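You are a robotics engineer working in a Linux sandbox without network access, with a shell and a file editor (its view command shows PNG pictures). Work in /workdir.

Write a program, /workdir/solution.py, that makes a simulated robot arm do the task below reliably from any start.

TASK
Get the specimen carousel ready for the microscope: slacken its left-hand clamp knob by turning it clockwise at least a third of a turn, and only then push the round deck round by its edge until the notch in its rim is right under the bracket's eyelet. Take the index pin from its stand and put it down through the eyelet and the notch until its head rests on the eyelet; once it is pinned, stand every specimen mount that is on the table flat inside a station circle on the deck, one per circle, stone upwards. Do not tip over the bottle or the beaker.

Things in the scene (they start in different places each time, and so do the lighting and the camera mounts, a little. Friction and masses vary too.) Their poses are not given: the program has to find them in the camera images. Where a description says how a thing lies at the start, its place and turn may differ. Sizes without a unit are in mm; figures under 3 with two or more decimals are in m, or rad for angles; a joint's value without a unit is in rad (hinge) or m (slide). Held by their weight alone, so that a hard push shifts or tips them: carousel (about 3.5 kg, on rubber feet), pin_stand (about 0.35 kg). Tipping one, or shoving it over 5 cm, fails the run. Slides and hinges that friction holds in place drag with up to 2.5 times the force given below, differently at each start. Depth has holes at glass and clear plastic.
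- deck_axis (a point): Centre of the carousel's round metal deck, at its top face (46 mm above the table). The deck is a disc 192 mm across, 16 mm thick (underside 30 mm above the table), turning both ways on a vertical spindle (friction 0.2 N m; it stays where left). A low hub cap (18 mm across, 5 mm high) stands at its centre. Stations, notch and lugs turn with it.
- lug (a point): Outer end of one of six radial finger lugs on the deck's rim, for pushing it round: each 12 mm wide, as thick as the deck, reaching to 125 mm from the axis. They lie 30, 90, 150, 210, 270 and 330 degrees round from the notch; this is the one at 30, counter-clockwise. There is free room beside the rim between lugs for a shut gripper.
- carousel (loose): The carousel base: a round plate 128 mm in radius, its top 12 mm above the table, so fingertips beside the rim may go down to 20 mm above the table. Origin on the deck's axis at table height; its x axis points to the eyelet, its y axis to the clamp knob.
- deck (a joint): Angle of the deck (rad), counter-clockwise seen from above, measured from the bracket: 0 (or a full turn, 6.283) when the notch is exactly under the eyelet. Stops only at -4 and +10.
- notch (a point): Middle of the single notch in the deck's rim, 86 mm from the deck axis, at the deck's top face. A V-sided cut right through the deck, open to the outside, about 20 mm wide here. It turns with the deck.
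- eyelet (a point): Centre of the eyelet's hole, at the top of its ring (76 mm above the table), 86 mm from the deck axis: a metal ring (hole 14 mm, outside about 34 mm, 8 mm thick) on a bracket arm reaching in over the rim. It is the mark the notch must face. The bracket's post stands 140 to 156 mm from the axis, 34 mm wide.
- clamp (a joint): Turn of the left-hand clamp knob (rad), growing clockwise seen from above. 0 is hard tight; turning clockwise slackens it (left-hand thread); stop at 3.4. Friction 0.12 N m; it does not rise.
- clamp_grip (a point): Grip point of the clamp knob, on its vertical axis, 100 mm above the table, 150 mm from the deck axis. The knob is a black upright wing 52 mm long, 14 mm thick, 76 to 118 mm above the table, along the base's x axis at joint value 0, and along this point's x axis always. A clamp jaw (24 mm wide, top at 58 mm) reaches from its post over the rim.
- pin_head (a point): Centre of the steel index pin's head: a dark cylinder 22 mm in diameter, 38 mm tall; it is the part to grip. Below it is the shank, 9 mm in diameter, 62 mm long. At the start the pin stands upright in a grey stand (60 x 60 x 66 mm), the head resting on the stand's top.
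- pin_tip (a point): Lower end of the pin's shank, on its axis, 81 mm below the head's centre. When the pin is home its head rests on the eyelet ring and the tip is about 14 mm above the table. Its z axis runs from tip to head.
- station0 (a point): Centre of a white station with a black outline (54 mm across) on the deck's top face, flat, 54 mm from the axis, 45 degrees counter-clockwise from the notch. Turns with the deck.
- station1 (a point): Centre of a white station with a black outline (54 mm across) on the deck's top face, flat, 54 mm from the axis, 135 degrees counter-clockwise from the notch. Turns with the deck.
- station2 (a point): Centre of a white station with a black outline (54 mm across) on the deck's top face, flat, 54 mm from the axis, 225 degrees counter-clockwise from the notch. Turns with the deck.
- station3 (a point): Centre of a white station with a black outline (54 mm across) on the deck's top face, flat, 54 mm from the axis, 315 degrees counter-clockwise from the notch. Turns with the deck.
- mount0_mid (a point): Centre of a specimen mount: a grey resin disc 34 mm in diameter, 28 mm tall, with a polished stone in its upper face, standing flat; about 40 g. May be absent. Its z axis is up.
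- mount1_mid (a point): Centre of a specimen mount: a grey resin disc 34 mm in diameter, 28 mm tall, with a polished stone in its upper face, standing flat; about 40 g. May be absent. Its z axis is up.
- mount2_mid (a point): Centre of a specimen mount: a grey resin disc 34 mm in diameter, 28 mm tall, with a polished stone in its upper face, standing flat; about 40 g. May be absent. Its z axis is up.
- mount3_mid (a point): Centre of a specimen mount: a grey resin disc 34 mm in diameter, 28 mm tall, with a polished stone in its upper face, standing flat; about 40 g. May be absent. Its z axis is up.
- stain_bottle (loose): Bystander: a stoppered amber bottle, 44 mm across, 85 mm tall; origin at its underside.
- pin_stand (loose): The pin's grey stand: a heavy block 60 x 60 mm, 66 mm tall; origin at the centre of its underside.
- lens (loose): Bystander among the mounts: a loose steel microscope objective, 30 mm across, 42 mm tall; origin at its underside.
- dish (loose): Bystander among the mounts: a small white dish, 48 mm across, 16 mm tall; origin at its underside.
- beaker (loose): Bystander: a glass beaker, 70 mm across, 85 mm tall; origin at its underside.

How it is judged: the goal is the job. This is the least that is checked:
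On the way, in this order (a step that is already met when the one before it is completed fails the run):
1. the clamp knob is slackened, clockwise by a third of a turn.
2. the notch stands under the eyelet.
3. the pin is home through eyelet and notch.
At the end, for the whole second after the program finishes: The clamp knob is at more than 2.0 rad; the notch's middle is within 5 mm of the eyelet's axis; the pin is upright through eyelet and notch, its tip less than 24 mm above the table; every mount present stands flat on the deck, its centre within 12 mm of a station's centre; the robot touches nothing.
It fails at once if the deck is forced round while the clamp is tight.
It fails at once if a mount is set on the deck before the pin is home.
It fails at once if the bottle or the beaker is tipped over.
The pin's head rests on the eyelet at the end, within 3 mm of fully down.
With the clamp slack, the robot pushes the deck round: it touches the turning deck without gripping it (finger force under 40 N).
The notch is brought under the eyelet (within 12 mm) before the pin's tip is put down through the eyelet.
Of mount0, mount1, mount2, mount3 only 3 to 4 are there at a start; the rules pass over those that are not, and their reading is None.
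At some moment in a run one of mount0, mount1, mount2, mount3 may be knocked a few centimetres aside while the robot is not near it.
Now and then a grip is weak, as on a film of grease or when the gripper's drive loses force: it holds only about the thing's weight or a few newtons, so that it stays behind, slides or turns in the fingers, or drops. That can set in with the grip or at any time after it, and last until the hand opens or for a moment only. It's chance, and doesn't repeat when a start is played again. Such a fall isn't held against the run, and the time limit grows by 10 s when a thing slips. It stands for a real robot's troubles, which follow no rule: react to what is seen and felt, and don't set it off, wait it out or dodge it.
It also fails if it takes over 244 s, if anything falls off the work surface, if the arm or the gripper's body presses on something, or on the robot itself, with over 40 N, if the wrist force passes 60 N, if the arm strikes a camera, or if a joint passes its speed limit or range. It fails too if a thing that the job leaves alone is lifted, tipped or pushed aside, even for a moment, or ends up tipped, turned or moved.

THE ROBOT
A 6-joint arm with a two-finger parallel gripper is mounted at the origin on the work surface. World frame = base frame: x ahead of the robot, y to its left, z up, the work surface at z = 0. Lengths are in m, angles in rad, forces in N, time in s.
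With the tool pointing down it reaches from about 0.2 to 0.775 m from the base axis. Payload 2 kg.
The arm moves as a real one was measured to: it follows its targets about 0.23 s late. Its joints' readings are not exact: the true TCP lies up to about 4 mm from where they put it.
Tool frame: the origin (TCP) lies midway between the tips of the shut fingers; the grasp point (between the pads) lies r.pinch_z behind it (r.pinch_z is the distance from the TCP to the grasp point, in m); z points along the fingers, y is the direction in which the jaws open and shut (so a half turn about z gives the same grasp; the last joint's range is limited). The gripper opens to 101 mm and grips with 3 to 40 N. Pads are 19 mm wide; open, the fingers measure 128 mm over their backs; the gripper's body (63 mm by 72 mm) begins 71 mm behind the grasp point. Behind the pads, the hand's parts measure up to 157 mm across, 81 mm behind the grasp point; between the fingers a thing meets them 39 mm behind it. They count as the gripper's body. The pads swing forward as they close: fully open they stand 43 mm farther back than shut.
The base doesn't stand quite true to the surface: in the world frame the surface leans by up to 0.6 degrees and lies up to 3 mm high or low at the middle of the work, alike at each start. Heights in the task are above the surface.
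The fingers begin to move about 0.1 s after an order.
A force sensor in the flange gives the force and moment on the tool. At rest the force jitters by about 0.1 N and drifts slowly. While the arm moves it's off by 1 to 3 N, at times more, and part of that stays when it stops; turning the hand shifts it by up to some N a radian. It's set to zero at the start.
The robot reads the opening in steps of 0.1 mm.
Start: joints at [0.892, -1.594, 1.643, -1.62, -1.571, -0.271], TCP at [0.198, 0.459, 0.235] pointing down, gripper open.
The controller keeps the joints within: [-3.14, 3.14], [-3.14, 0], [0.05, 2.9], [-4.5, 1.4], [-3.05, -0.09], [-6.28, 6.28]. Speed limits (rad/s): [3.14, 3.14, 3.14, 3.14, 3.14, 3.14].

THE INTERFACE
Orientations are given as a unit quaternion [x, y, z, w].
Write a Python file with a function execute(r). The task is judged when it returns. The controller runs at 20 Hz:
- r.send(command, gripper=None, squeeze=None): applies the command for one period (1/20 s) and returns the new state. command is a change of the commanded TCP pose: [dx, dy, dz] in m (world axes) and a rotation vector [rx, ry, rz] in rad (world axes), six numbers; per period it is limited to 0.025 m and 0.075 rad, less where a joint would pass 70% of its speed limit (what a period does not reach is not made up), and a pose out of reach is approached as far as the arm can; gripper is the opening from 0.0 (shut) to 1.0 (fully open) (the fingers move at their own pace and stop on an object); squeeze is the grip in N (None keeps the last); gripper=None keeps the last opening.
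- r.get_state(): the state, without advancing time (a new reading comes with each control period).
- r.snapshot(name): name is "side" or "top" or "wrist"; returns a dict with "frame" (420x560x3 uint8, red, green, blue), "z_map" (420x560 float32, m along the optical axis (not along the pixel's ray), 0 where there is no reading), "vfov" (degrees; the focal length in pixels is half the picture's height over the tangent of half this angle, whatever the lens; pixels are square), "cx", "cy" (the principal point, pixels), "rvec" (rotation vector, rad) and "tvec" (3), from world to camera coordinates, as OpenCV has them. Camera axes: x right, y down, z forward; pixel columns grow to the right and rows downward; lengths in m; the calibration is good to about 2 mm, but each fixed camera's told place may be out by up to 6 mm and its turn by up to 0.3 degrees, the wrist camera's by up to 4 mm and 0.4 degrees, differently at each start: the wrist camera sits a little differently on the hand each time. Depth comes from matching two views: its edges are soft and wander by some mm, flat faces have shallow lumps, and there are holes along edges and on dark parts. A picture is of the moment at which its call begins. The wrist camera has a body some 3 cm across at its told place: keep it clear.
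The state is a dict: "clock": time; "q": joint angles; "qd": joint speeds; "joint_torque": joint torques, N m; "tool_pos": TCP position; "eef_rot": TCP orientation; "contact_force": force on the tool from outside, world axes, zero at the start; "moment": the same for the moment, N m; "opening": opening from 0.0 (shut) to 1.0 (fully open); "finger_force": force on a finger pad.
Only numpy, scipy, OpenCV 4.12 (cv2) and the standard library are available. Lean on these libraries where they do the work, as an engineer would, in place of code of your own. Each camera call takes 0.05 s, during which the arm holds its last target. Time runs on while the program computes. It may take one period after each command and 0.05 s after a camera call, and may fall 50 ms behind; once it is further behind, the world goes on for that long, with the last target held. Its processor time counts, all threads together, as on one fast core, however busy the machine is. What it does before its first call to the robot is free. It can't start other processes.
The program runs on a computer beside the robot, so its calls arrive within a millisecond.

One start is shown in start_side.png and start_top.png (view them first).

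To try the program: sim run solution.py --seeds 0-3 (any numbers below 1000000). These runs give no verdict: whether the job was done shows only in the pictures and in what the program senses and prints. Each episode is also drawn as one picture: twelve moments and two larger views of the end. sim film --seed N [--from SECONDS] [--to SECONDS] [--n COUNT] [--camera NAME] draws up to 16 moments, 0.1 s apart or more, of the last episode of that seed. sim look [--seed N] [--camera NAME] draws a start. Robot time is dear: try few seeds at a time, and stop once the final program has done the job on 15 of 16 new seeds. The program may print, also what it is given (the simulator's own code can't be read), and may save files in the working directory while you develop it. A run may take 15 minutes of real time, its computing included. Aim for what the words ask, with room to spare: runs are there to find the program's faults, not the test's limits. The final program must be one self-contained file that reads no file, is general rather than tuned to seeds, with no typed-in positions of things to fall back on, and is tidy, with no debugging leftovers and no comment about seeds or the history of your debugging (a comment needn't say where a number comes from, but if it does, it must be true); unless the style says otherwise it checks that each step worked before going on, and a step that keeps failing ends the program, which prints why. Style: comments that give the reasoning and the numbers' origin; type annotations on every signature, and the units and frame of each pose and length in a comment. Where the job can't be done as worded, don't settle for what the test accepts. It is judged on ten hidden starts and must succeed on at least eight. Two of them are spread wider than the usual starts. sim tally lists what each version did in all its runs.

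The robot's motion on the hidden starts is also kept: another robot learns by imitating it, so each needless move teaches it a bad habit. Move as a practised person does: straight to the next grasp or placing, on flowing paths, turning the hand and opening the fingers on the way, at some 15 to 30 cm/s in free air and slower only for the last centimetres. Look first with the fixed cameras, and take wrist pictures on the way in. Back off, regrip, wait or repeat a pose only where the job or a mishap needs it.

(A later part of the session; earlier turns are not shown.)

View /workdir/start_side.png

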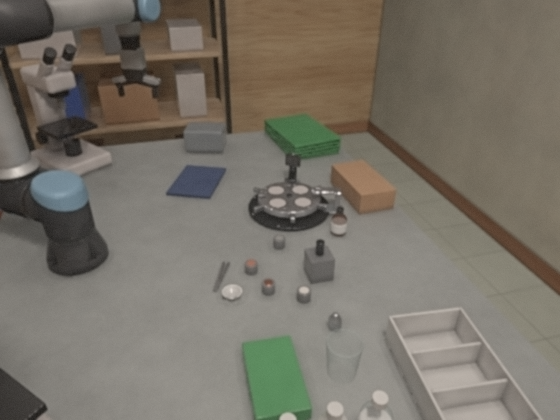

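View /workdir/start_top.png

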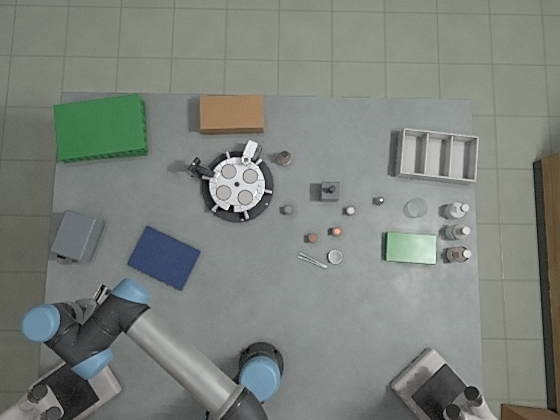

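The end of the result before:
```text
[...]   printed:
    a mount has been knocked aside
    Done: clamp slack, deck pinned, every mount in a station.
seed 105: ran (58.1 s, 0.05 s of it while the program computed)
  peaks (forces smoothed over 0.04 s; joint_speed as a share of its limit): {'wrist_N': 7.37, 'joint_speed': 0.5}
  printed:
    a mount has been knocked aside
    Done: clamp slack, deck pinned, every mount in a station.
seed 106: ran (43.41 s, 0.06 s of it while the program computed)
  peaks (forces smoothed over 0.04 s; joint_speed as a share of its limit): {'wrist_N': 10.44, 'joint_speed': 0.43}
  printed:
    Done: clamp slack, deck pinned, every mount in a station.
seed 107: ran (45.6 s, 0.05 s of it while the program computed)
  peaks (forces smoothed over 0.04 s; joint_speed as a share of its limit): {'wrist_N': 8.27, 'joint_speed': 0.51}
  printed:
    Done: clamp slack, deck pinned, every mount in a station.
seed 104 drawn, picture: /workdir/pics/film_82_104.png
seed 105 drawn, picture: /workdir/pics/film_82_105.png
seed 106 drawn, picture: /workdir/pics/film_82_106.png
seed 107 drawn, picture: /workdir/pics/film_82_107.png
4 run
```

```bash
cd /workdir && cat > dev/ends.py <<'EOF'
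import sys,cv2,numpy as np
ims=[]
for f in sys.argv[1:]:
    im=cv2.imread(f)[675:].copy(); cv2.putText(im,f.split('_')[-1][:-4],(250,30),0,1,(0,255,255),2); ims.append(im)
cv2.imwrite('data/ends.png',np.vstack(ims))
EOF
python3 dev/ends.py pics/film_82_10[4-7].png
```

View /workdir/data/ends.png

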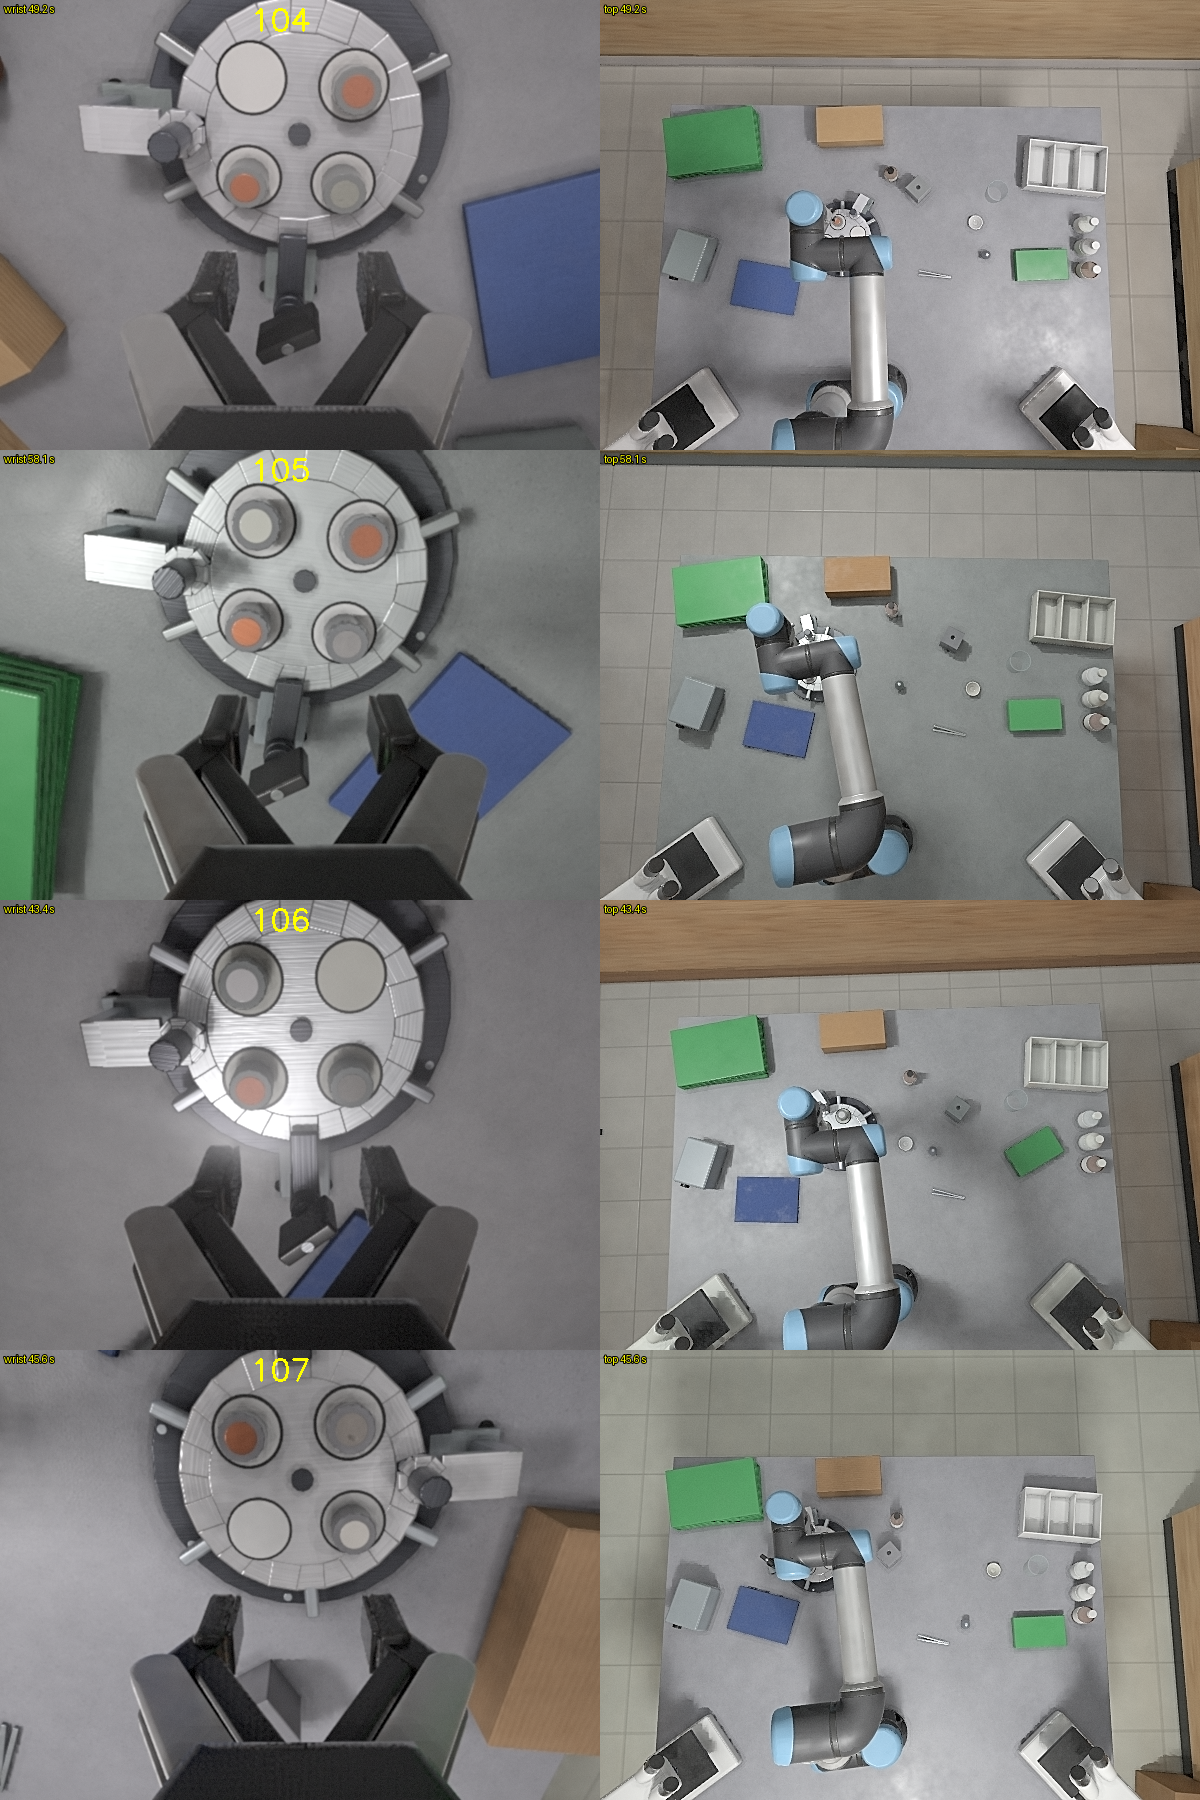

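```bash
cd /workdir && sim run solution.py --seeds 108-111 && python3 dev/ends.py pics/film_*_108.png pics/film_*_109.png pics/film_*_110.png pics/film_*_111.png
```

View /workdir/data/ends.png

```text
seed 108: ran (49.1 s)
  peaks (forces smoothed over 0.04 s; joint_speed as a share of its limit): {'wrist_N': 10.08, 'joint_speed': 0.5}
  printed:
    pinning the deck: the load slipped out of the fingers
    Done: clamp slack, deck pinned, every mount in a station.
seed 109: ran (55.1 s)
  peaks (forces smoothed over 0.04 s; joint_speed as a share of its limit): {'wrist_N': 7.89, 'joint_speed': 0.48}
  printed:
    loading a mount: the load slipped out of the fingers
    Done: clamp slack, deck pinned, every mount in a station.
seed 110: ran (45.9 s, 0.05 s of it while the program computed)
  peaks (forces smoothed over 0.04 s; joint_speed as a share of its limit): {'wrist_N': 6.68, 'joint_speed': 0.5}
  printed:
    Done: clamp slack, deck pinned, every mount in a station.
seed 111: ran (44.7 s)
  peaks (forces smoothed over 0.04 s; joint_speed as a share of its limit): {'wrist_N': 9.71, 'joint_speed': 0.48}
  printed:
    a mount has been knocked aside
    Done: clamp slack, deck pinned, every mount in a station.
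seed 108 drawn, picture: /workdir/pics/film_86_108.png
seed 109 drawn, picture: /workdir/pics/film_86_109.png
seed 110 drawn, picture: /workdir/pics/film_86_110.png
seed 111 drawn, picture: /workdir/pics/film_86_111.png
4 run
```

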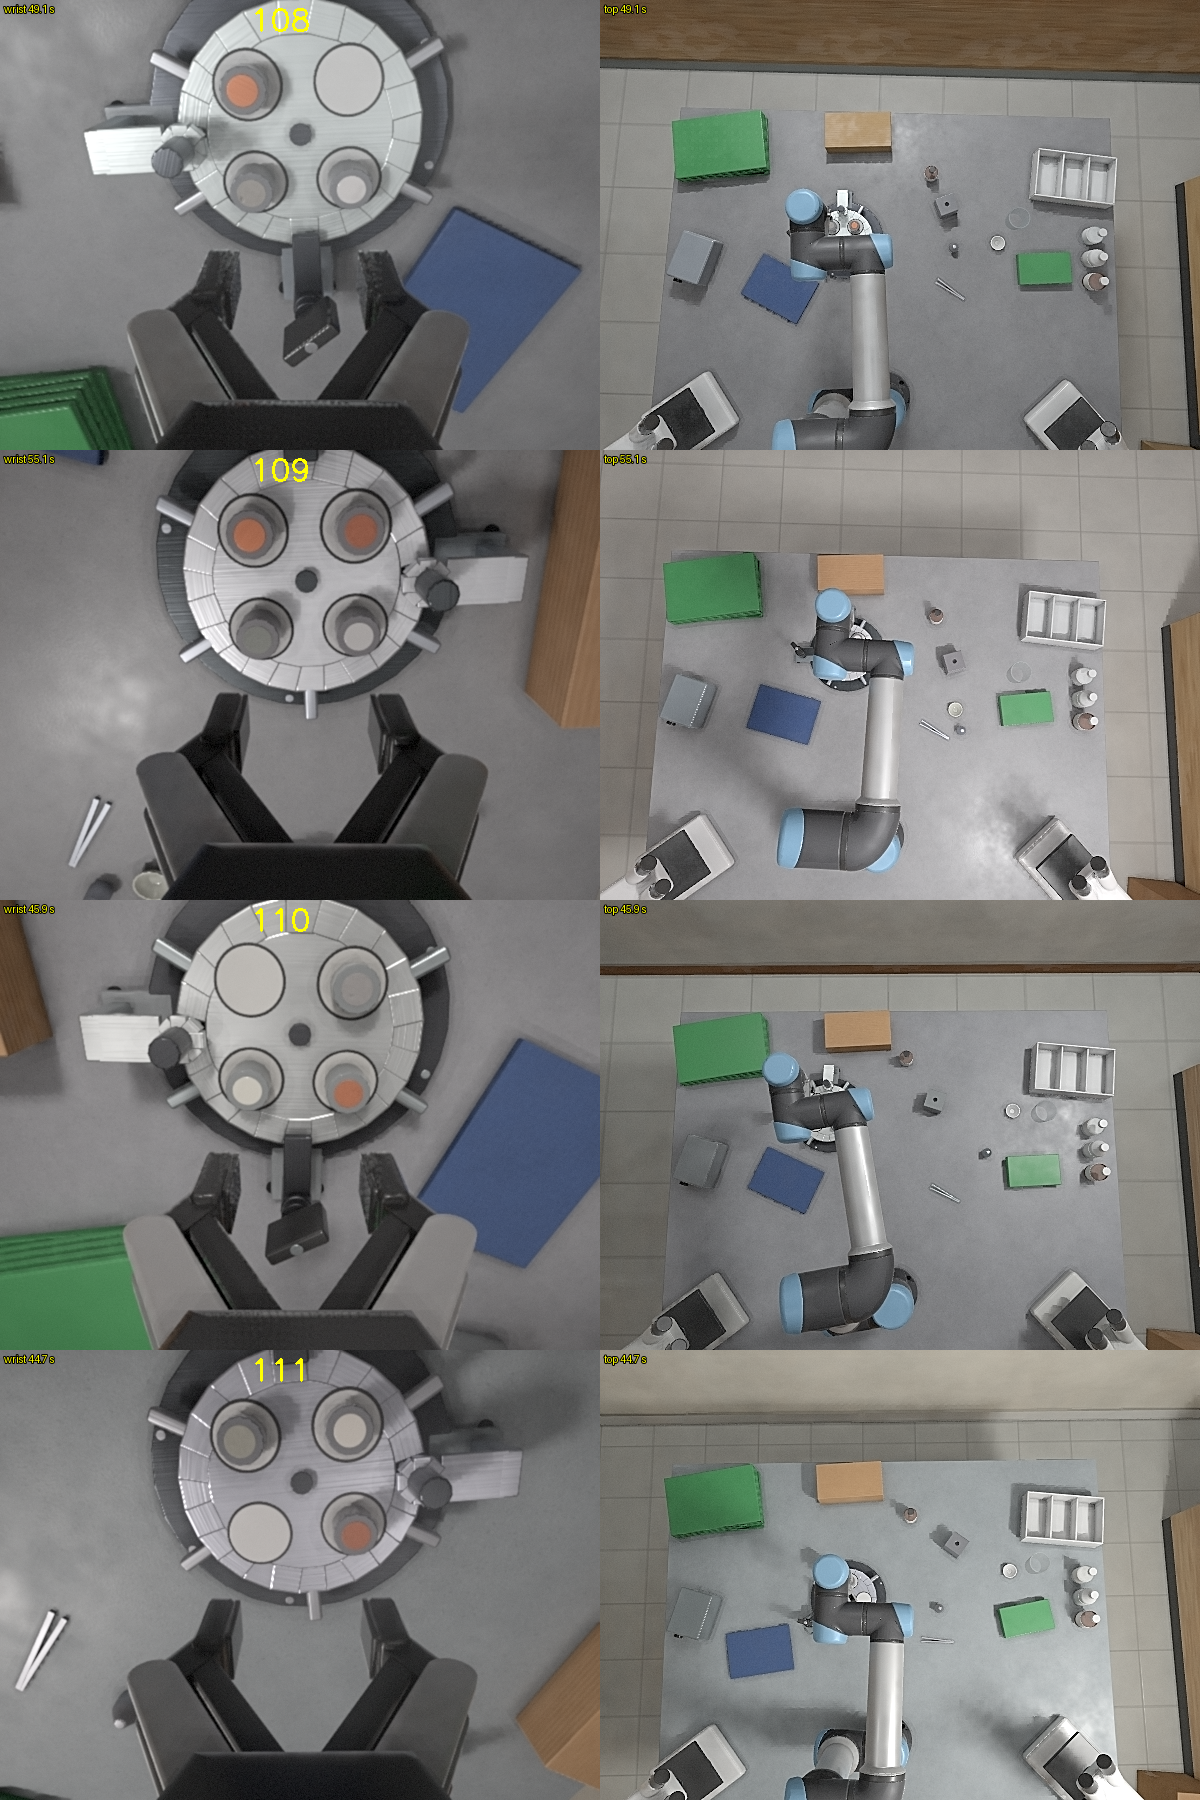

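```bash
cd /workdir && sim run solution.py --seeds 112-115 && python3 dev/ends.py pics/film_*_11[2-5].png; sim tally | tail -3; md5sum solution.py
```

View /workdir/data/ends.png

```text
seed 112: ran (43.5 s, 0.05 s of it while the program computed)
  peaks (forces smoothed over 0.04 s; joint_speed as a share of its limit): {'wrist_N': 8.27, 'joint_speed': 0.39}
  printed:
    Done: clamp slack, deck pinned, every mount in a station.
seed 113: ran (50.92 s, 0.07 s of it while the program computed)
  peaks (forces smoothed over 0.04 s; joint_speed as a share of its limit): {'wrist_N': 11.28, 'joint_speed': 0.44}
  printed:
    loading a mount: the load slipped out of the fingers
    Done: clamp slack, deck pinned, every mount in a station.
seed 114: ran (50.55 s, 0.15 s of it while the program computed)
  peaks (forces smoothed over 0.04 s; joint_speed as a share of its limit): {'wrist_N': 10.26, 'joint_speed': 0.48}
  printed:
    a mount has been knocked aside
    loading a mount: the load slipped out of the fingers
    Done: clamp slack, deck pinned, every mount in a station.
seed 115: ran (54.61 s, 0.06 s of it while the program computed)
  peaks (forces smoothed over 0.04 s; joint_speed as a share of its limit): {'wrist_N': 11.61, 'joint_speed': 0.48}
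  printed:
    a mount has been knocked aside
    Done: clamp slack, deck pinned, every mount in a station.
seed 112 drawn, picture: /workdir/pics/film_90_112.png
seed 113 drawn, picture: /workdir/pics/film_90_113.png
seed 114 drawn, picture: /workdir/pics/film_90_114.png
seed 115 drawn, picture: /workdir/pics/film_90_115.png
4 run
version 12, dev/run.py: 4 runs, on seeds 14-17; peak wrist force 29 N, highest fall 0 mm, largest shift of a thing to be left alone 0 mm
version 13, dev/run.py: 8 runs, on seeds 15-22; peak wrist force 11 N, highest fall 5 mm, largest shift of a thing to be left alone 0 mm
version 14, solution.py as it stands: 16 runs, on seeds 100-115; peak wrist force 12 N, highest fall 7 mm, largest shift of a thing to be left alone 11 mm
6f706e436846e4296e2adf08f2671483  solution.py
```

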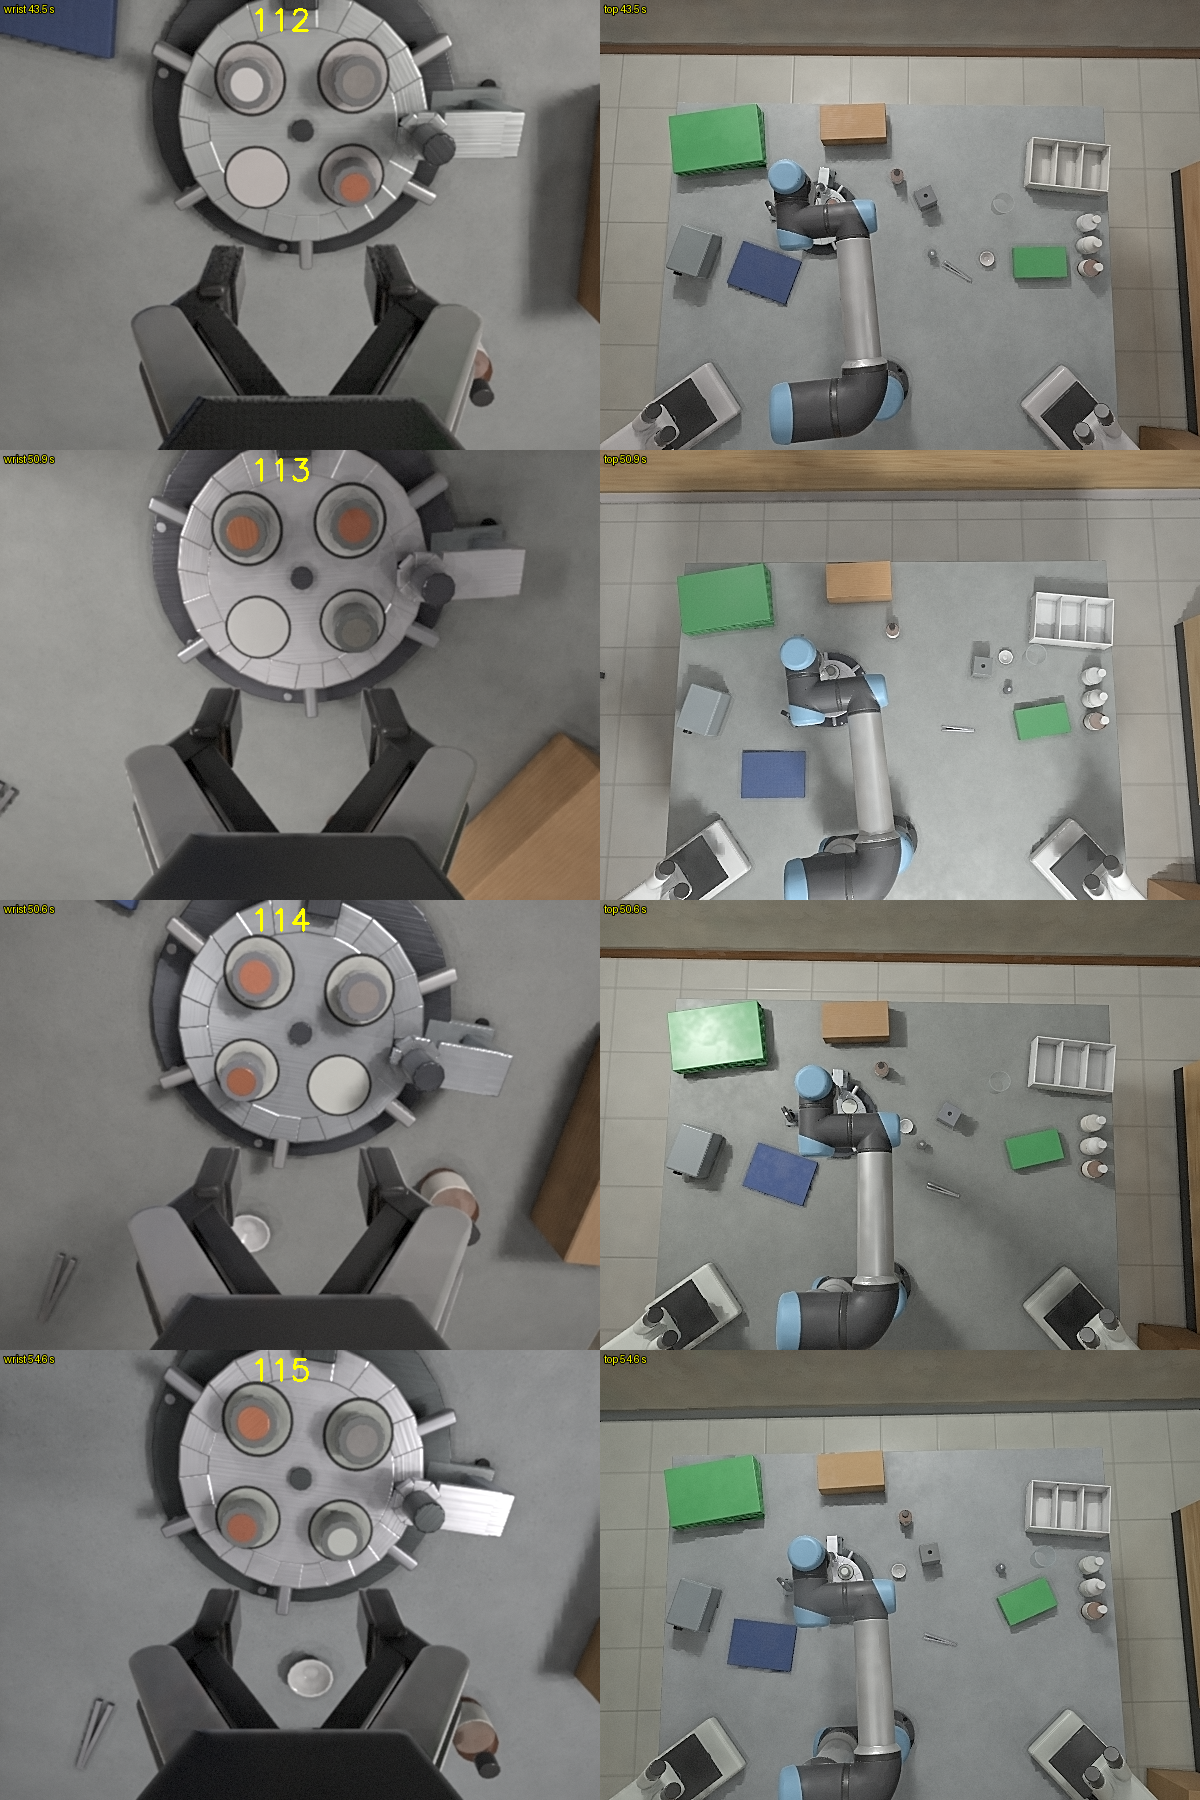

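```bash
cd /workdir && sim --help 2>&1 | head -30; sim tally --help 2>&1 | head; sim film --seed 114 --n 2 --camera top; sim look --seed 114 --camera top; ls -t pics | head -4
```

```text
usage: sim [-h] {run,look,film,tally} ...

positional arguments:
  {run,look,film,tally}

options:
  -h, --help            show this help message and exit
usage: sim tally [-h] [program]

positional arguments:
  program

options:
  -h, --help  show this help message and exit
picture: /workdir/pics/part_4_114.png
picture: /workdir/pics/look_11.png
look_11.png
part_4_114.png
film_90_115.png
film_90_114.png
```

View /workdir/pics/part_4_114.png

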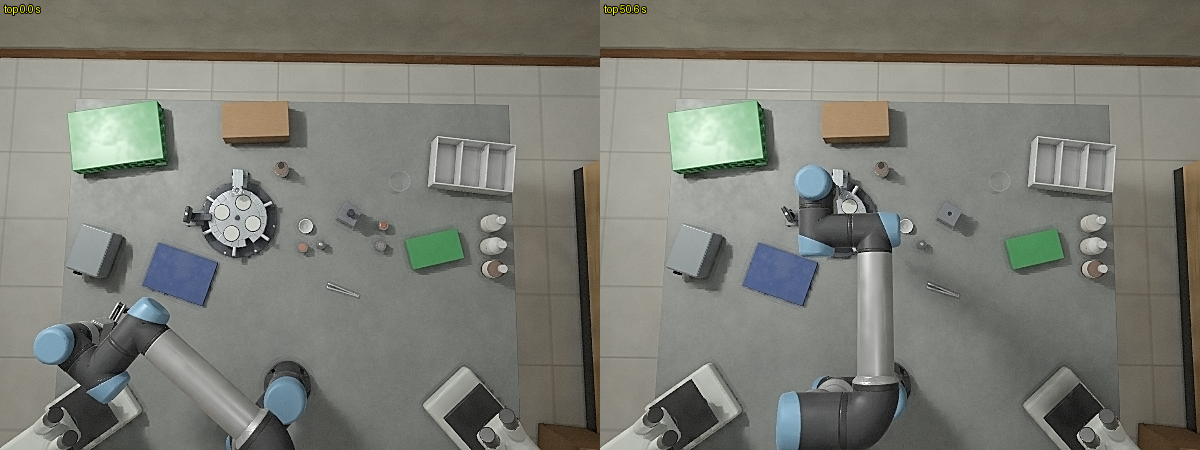

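```bash
cd /workdir && for s in $(seq 100 115); do sim film --seed $s --n 2 --camera top | sed 's/picture: //'; done > /tmp/parts.txt; python3 - <<'EOF'
import cv2,numpy as np
ims=[]
for f in open('/tmp/parts.txt').read().split():
    im=cv2.imread(f); a,b=[cv2.cvtColor(x,cv2.COLOR_BGR2GRAY)[140:320,230:470] for x in (im[:,:600],im[:,600:])]
    o=cv2.resize(np.dstack([b,b,a]),None,fx=2,fy=2,interpolation=cv2.INTER_CUBIC)
    o=np.clip((o.astype(float)-o.mean(2,keepdims=True))*2+o.mean(2,keepdims=True),0,255).astype(np.uint8)
    cv2.putText(o,f.split('_')[-1][:-4],(5,25),0,0.8,(0,255,255),2); ims.append(o)
cv2.imwrite('data/ov.png',np.vstack([np.hstack(ims[i:i+4]) for i in range(0,16,4)]))
EOF
```

View /workdir/data/ov.png

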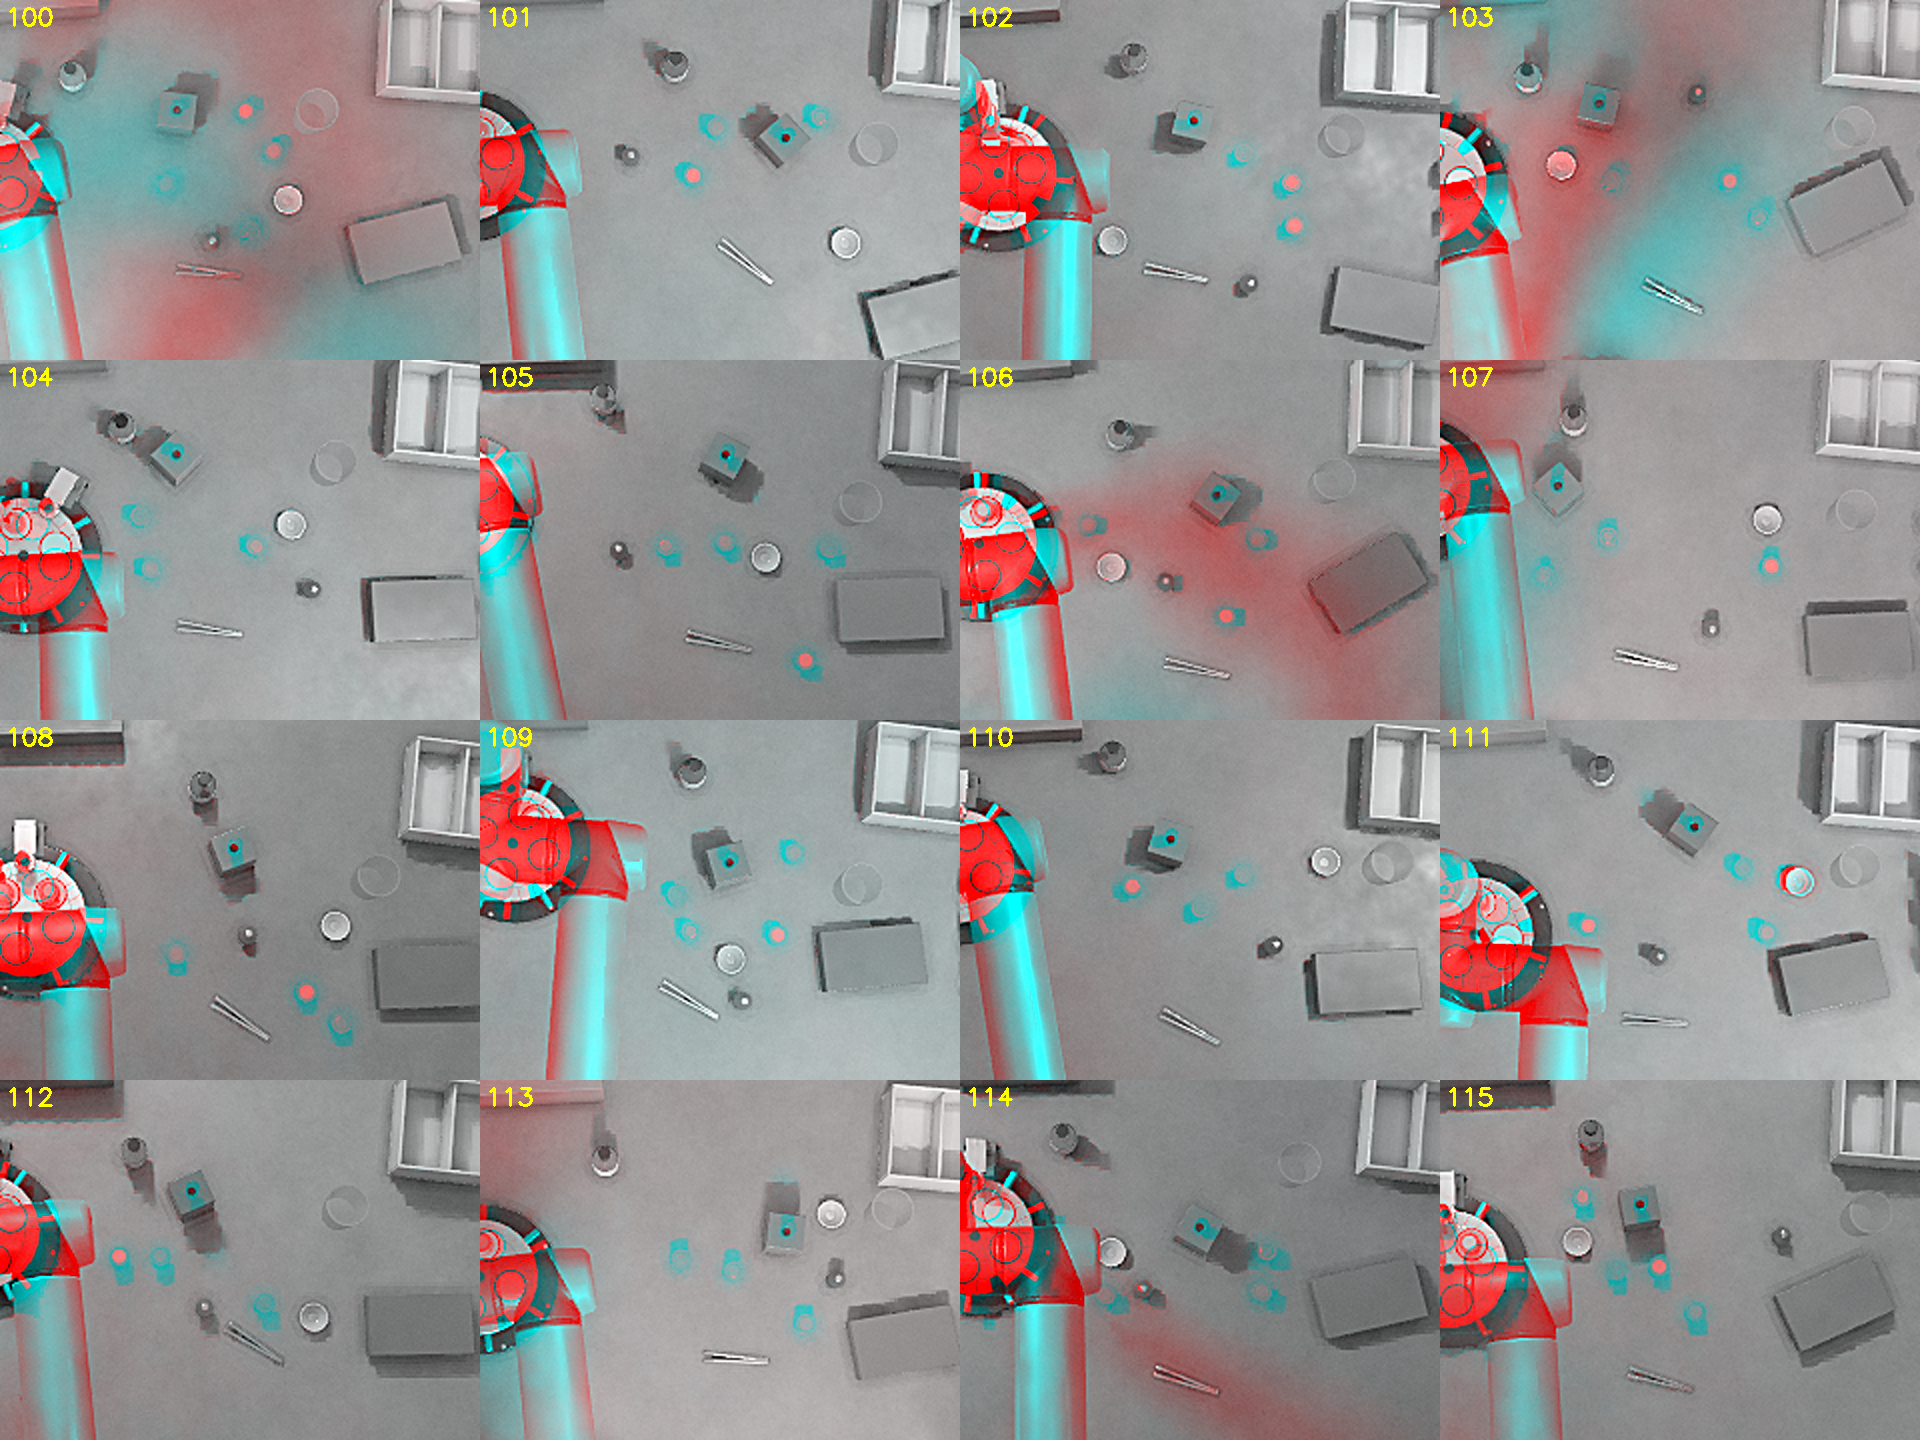

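```bash
cd /workdir && for s in 111 114; do sim film --seed $s --n 16 --camera top | sed 's/picture: //'; done > /tmp/p2.txt; cat /tmp/p2.txt; python3 -c "
import cv2
for f in open('/tmp/p2.txt').read().split(): print(cv2.imread(f).shape)"; cp $(head -1 /tmp/p2.txt) data/a.png; cp $(tail -1 /tmp/p2.txt) data/b.png
```

View /workdir/data/a.png

View /workdir/data/b.png

```text
/workdir/pics/part_21_111.png
/workdir/pics/part_22_114.png
(900, 1200, 3)
(900, 1200, 3)
```

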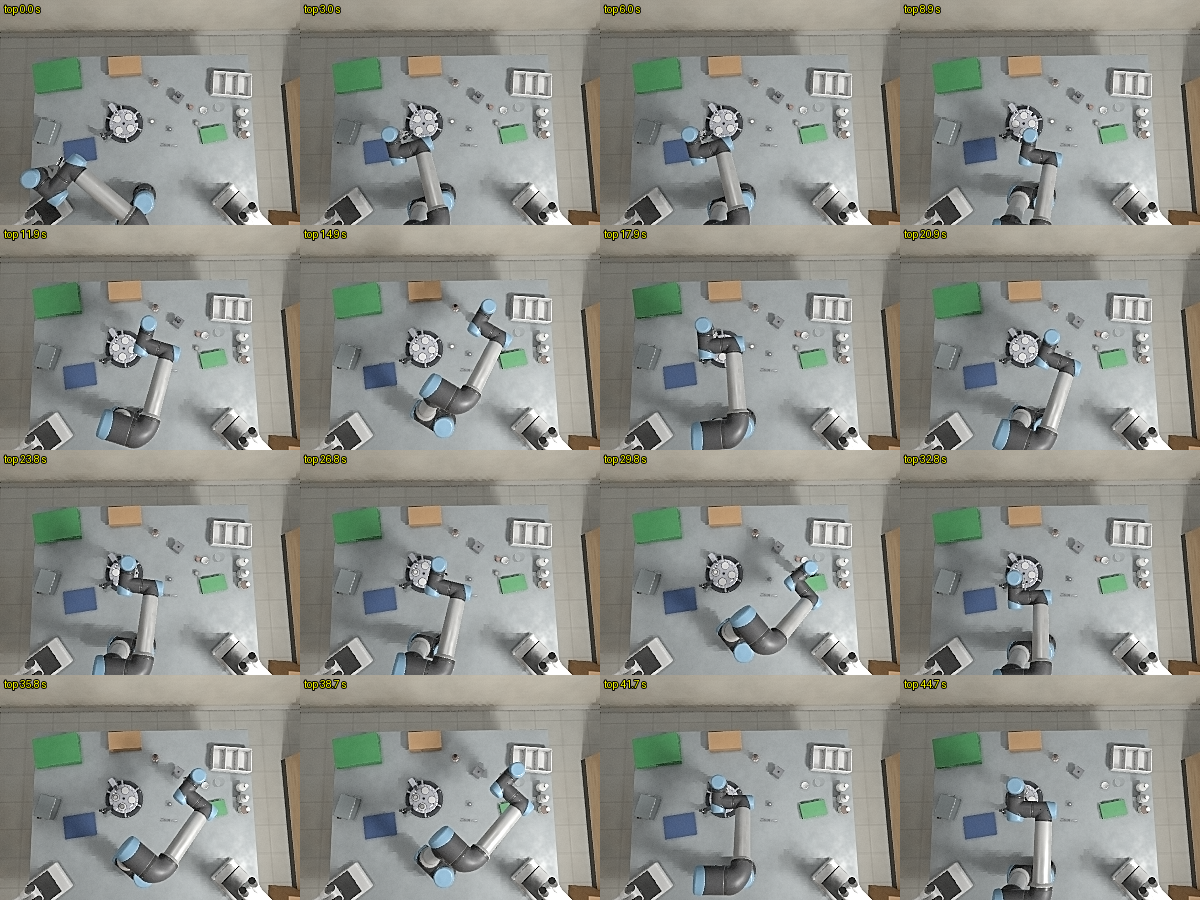

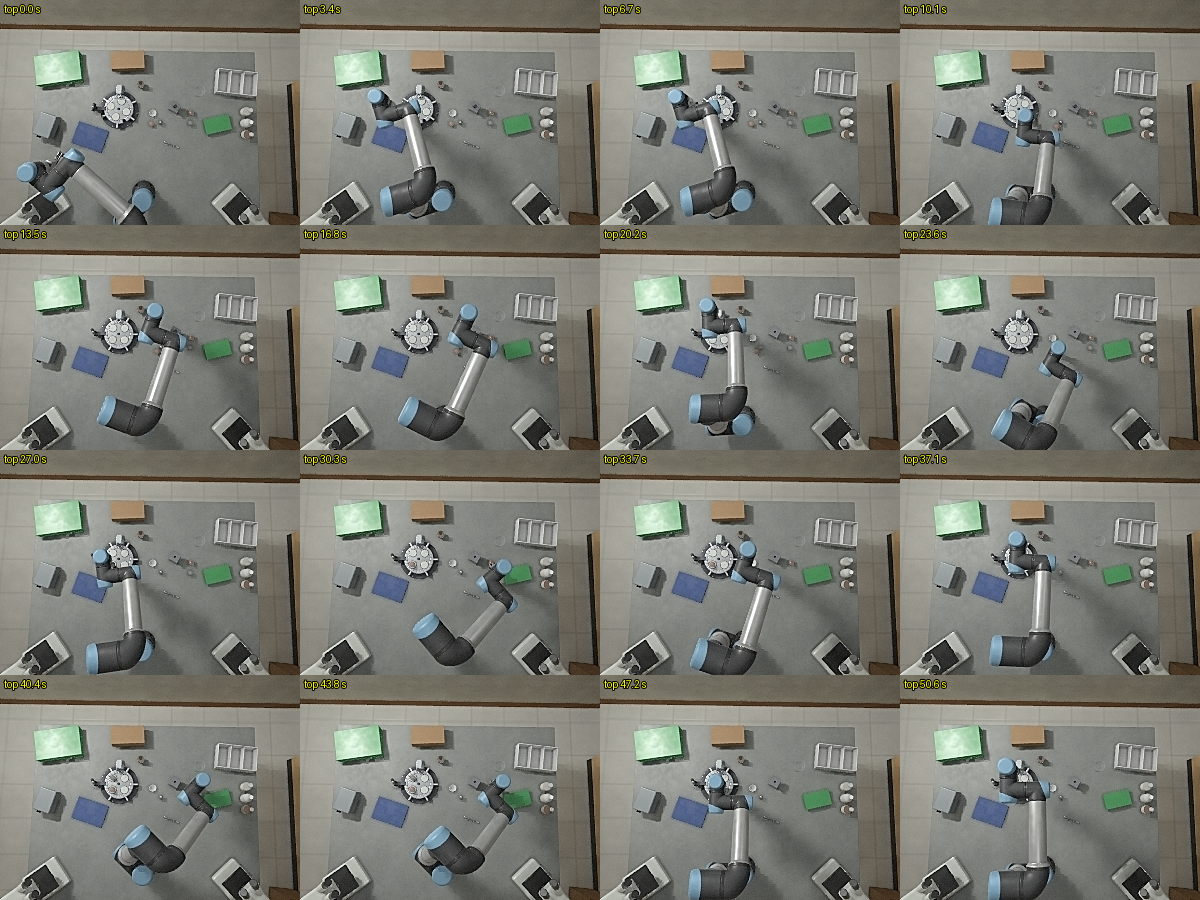

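```bash
cd /workdir && cat > /tmp/c.py <<'EOF'
import cv2,numpy as np,subprocess
rows=[]
for s,(cx,cy),ts in ((111,(402,220),[(0,8),(10,12),(24,33),(42,44.6)]),(114,(315,243),[(0,5),(7,8.5),(20,27),(37,50.5)])):
    row=[]
    for a,b in ts:
        f=subprocess.run(f'sim film --seed {s} --n 2 --camera top --from {a} --to {b}',shell=True,capture_output=True,text=True).stdout.split()[-1]
        im=cv2.imread(f)
        for t,x in ((a,im[:,:600]),(b,im[:,600:])):
            o=cv2.resize(x[cy-28:cy+28,cx-36:cx+36],None,fx=6,fy=6,interpolation=cv2.INTER_CUBIC)
            for k in range(0,432,36): cv2.line(o,(k,0),(k,336),(255,200,0) if k==216 else (150,150,120),1)
            cv2.putText(o,f'{s} {t}',(5,25),0,0.8,(0,255,255),2); row.append(o)
    rows+= [np.hstack(row[:4]),np.hstack(row[4:])]
cv2.imwrite('data/ov.png',np.vstack(rows))
EOF
python3 /tmp/c.py
```

View /workdir/data/ov.png

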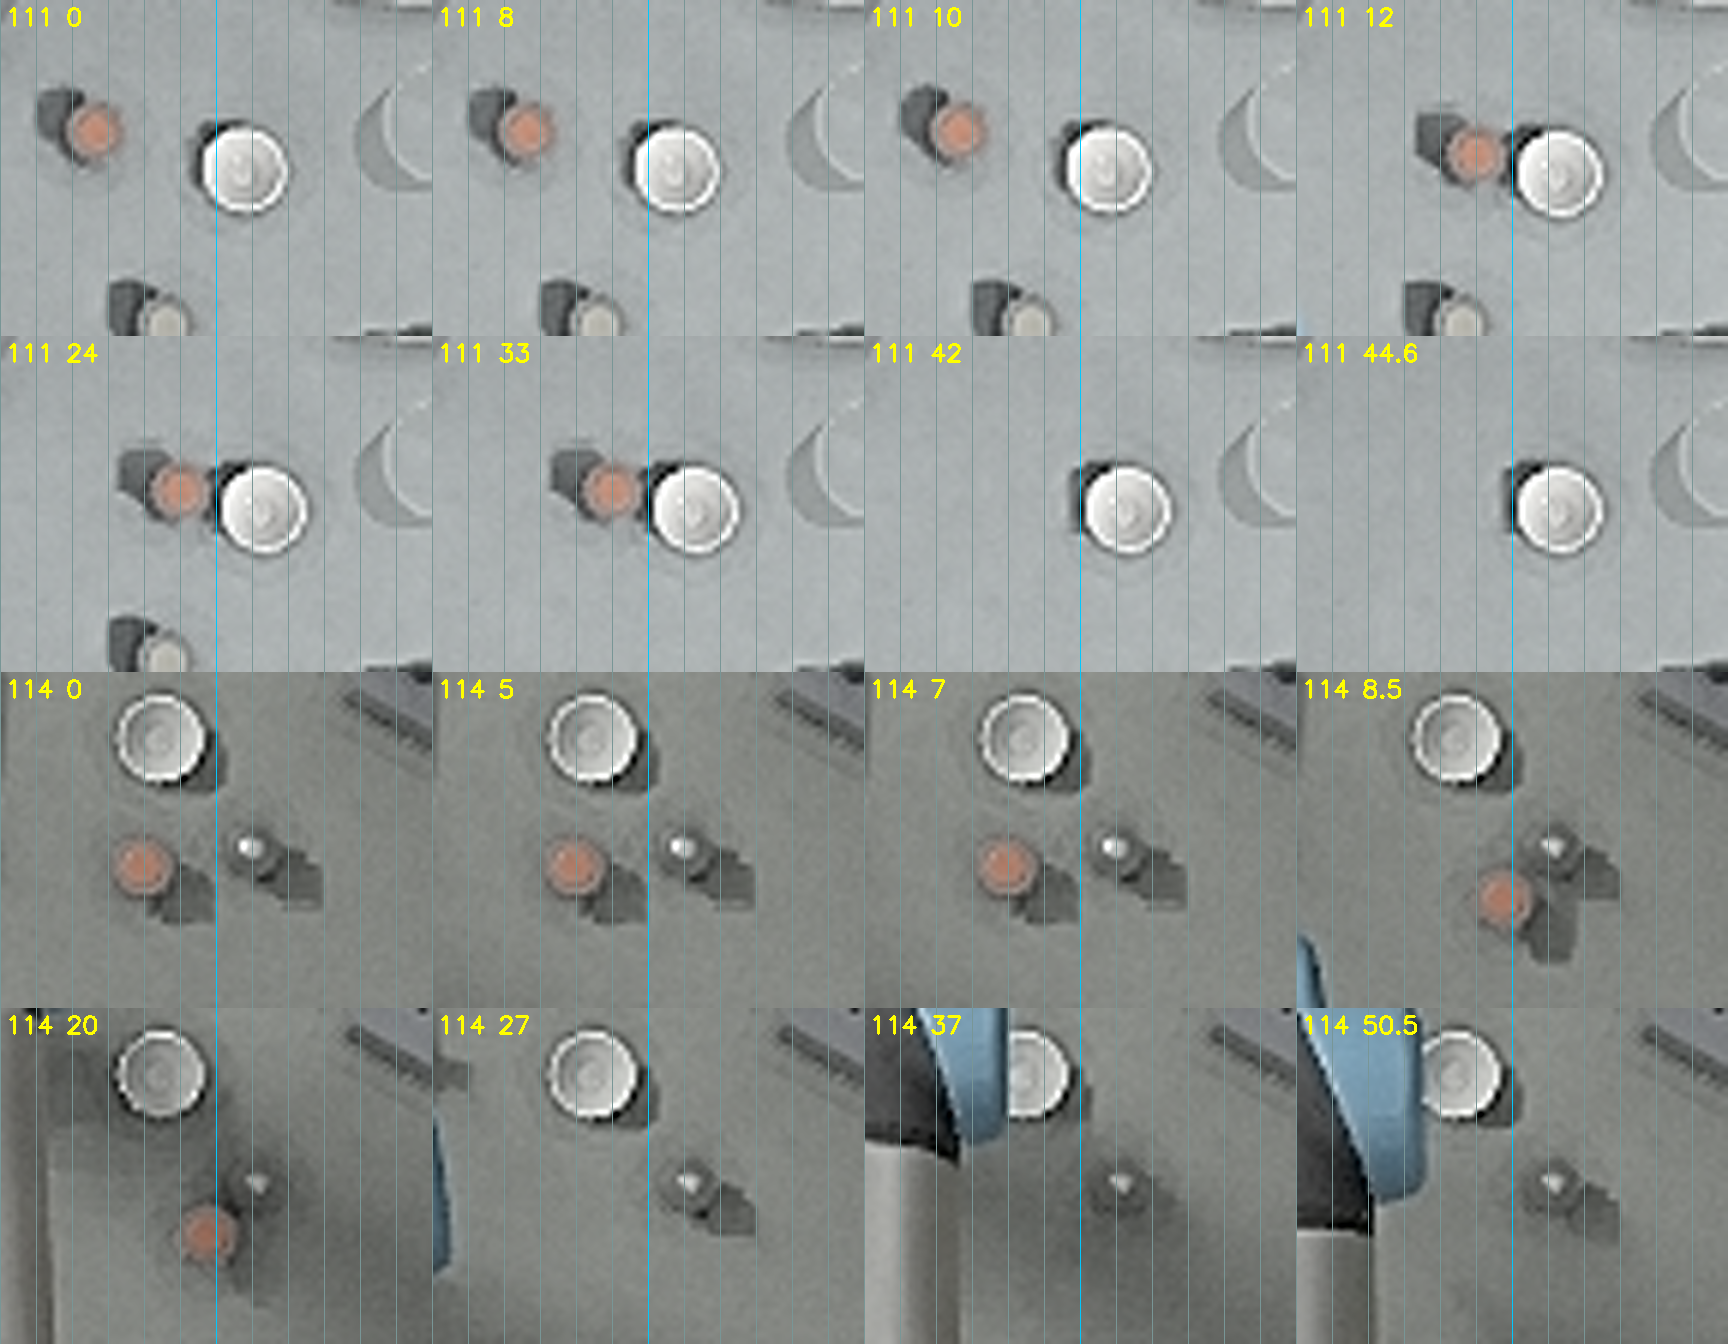

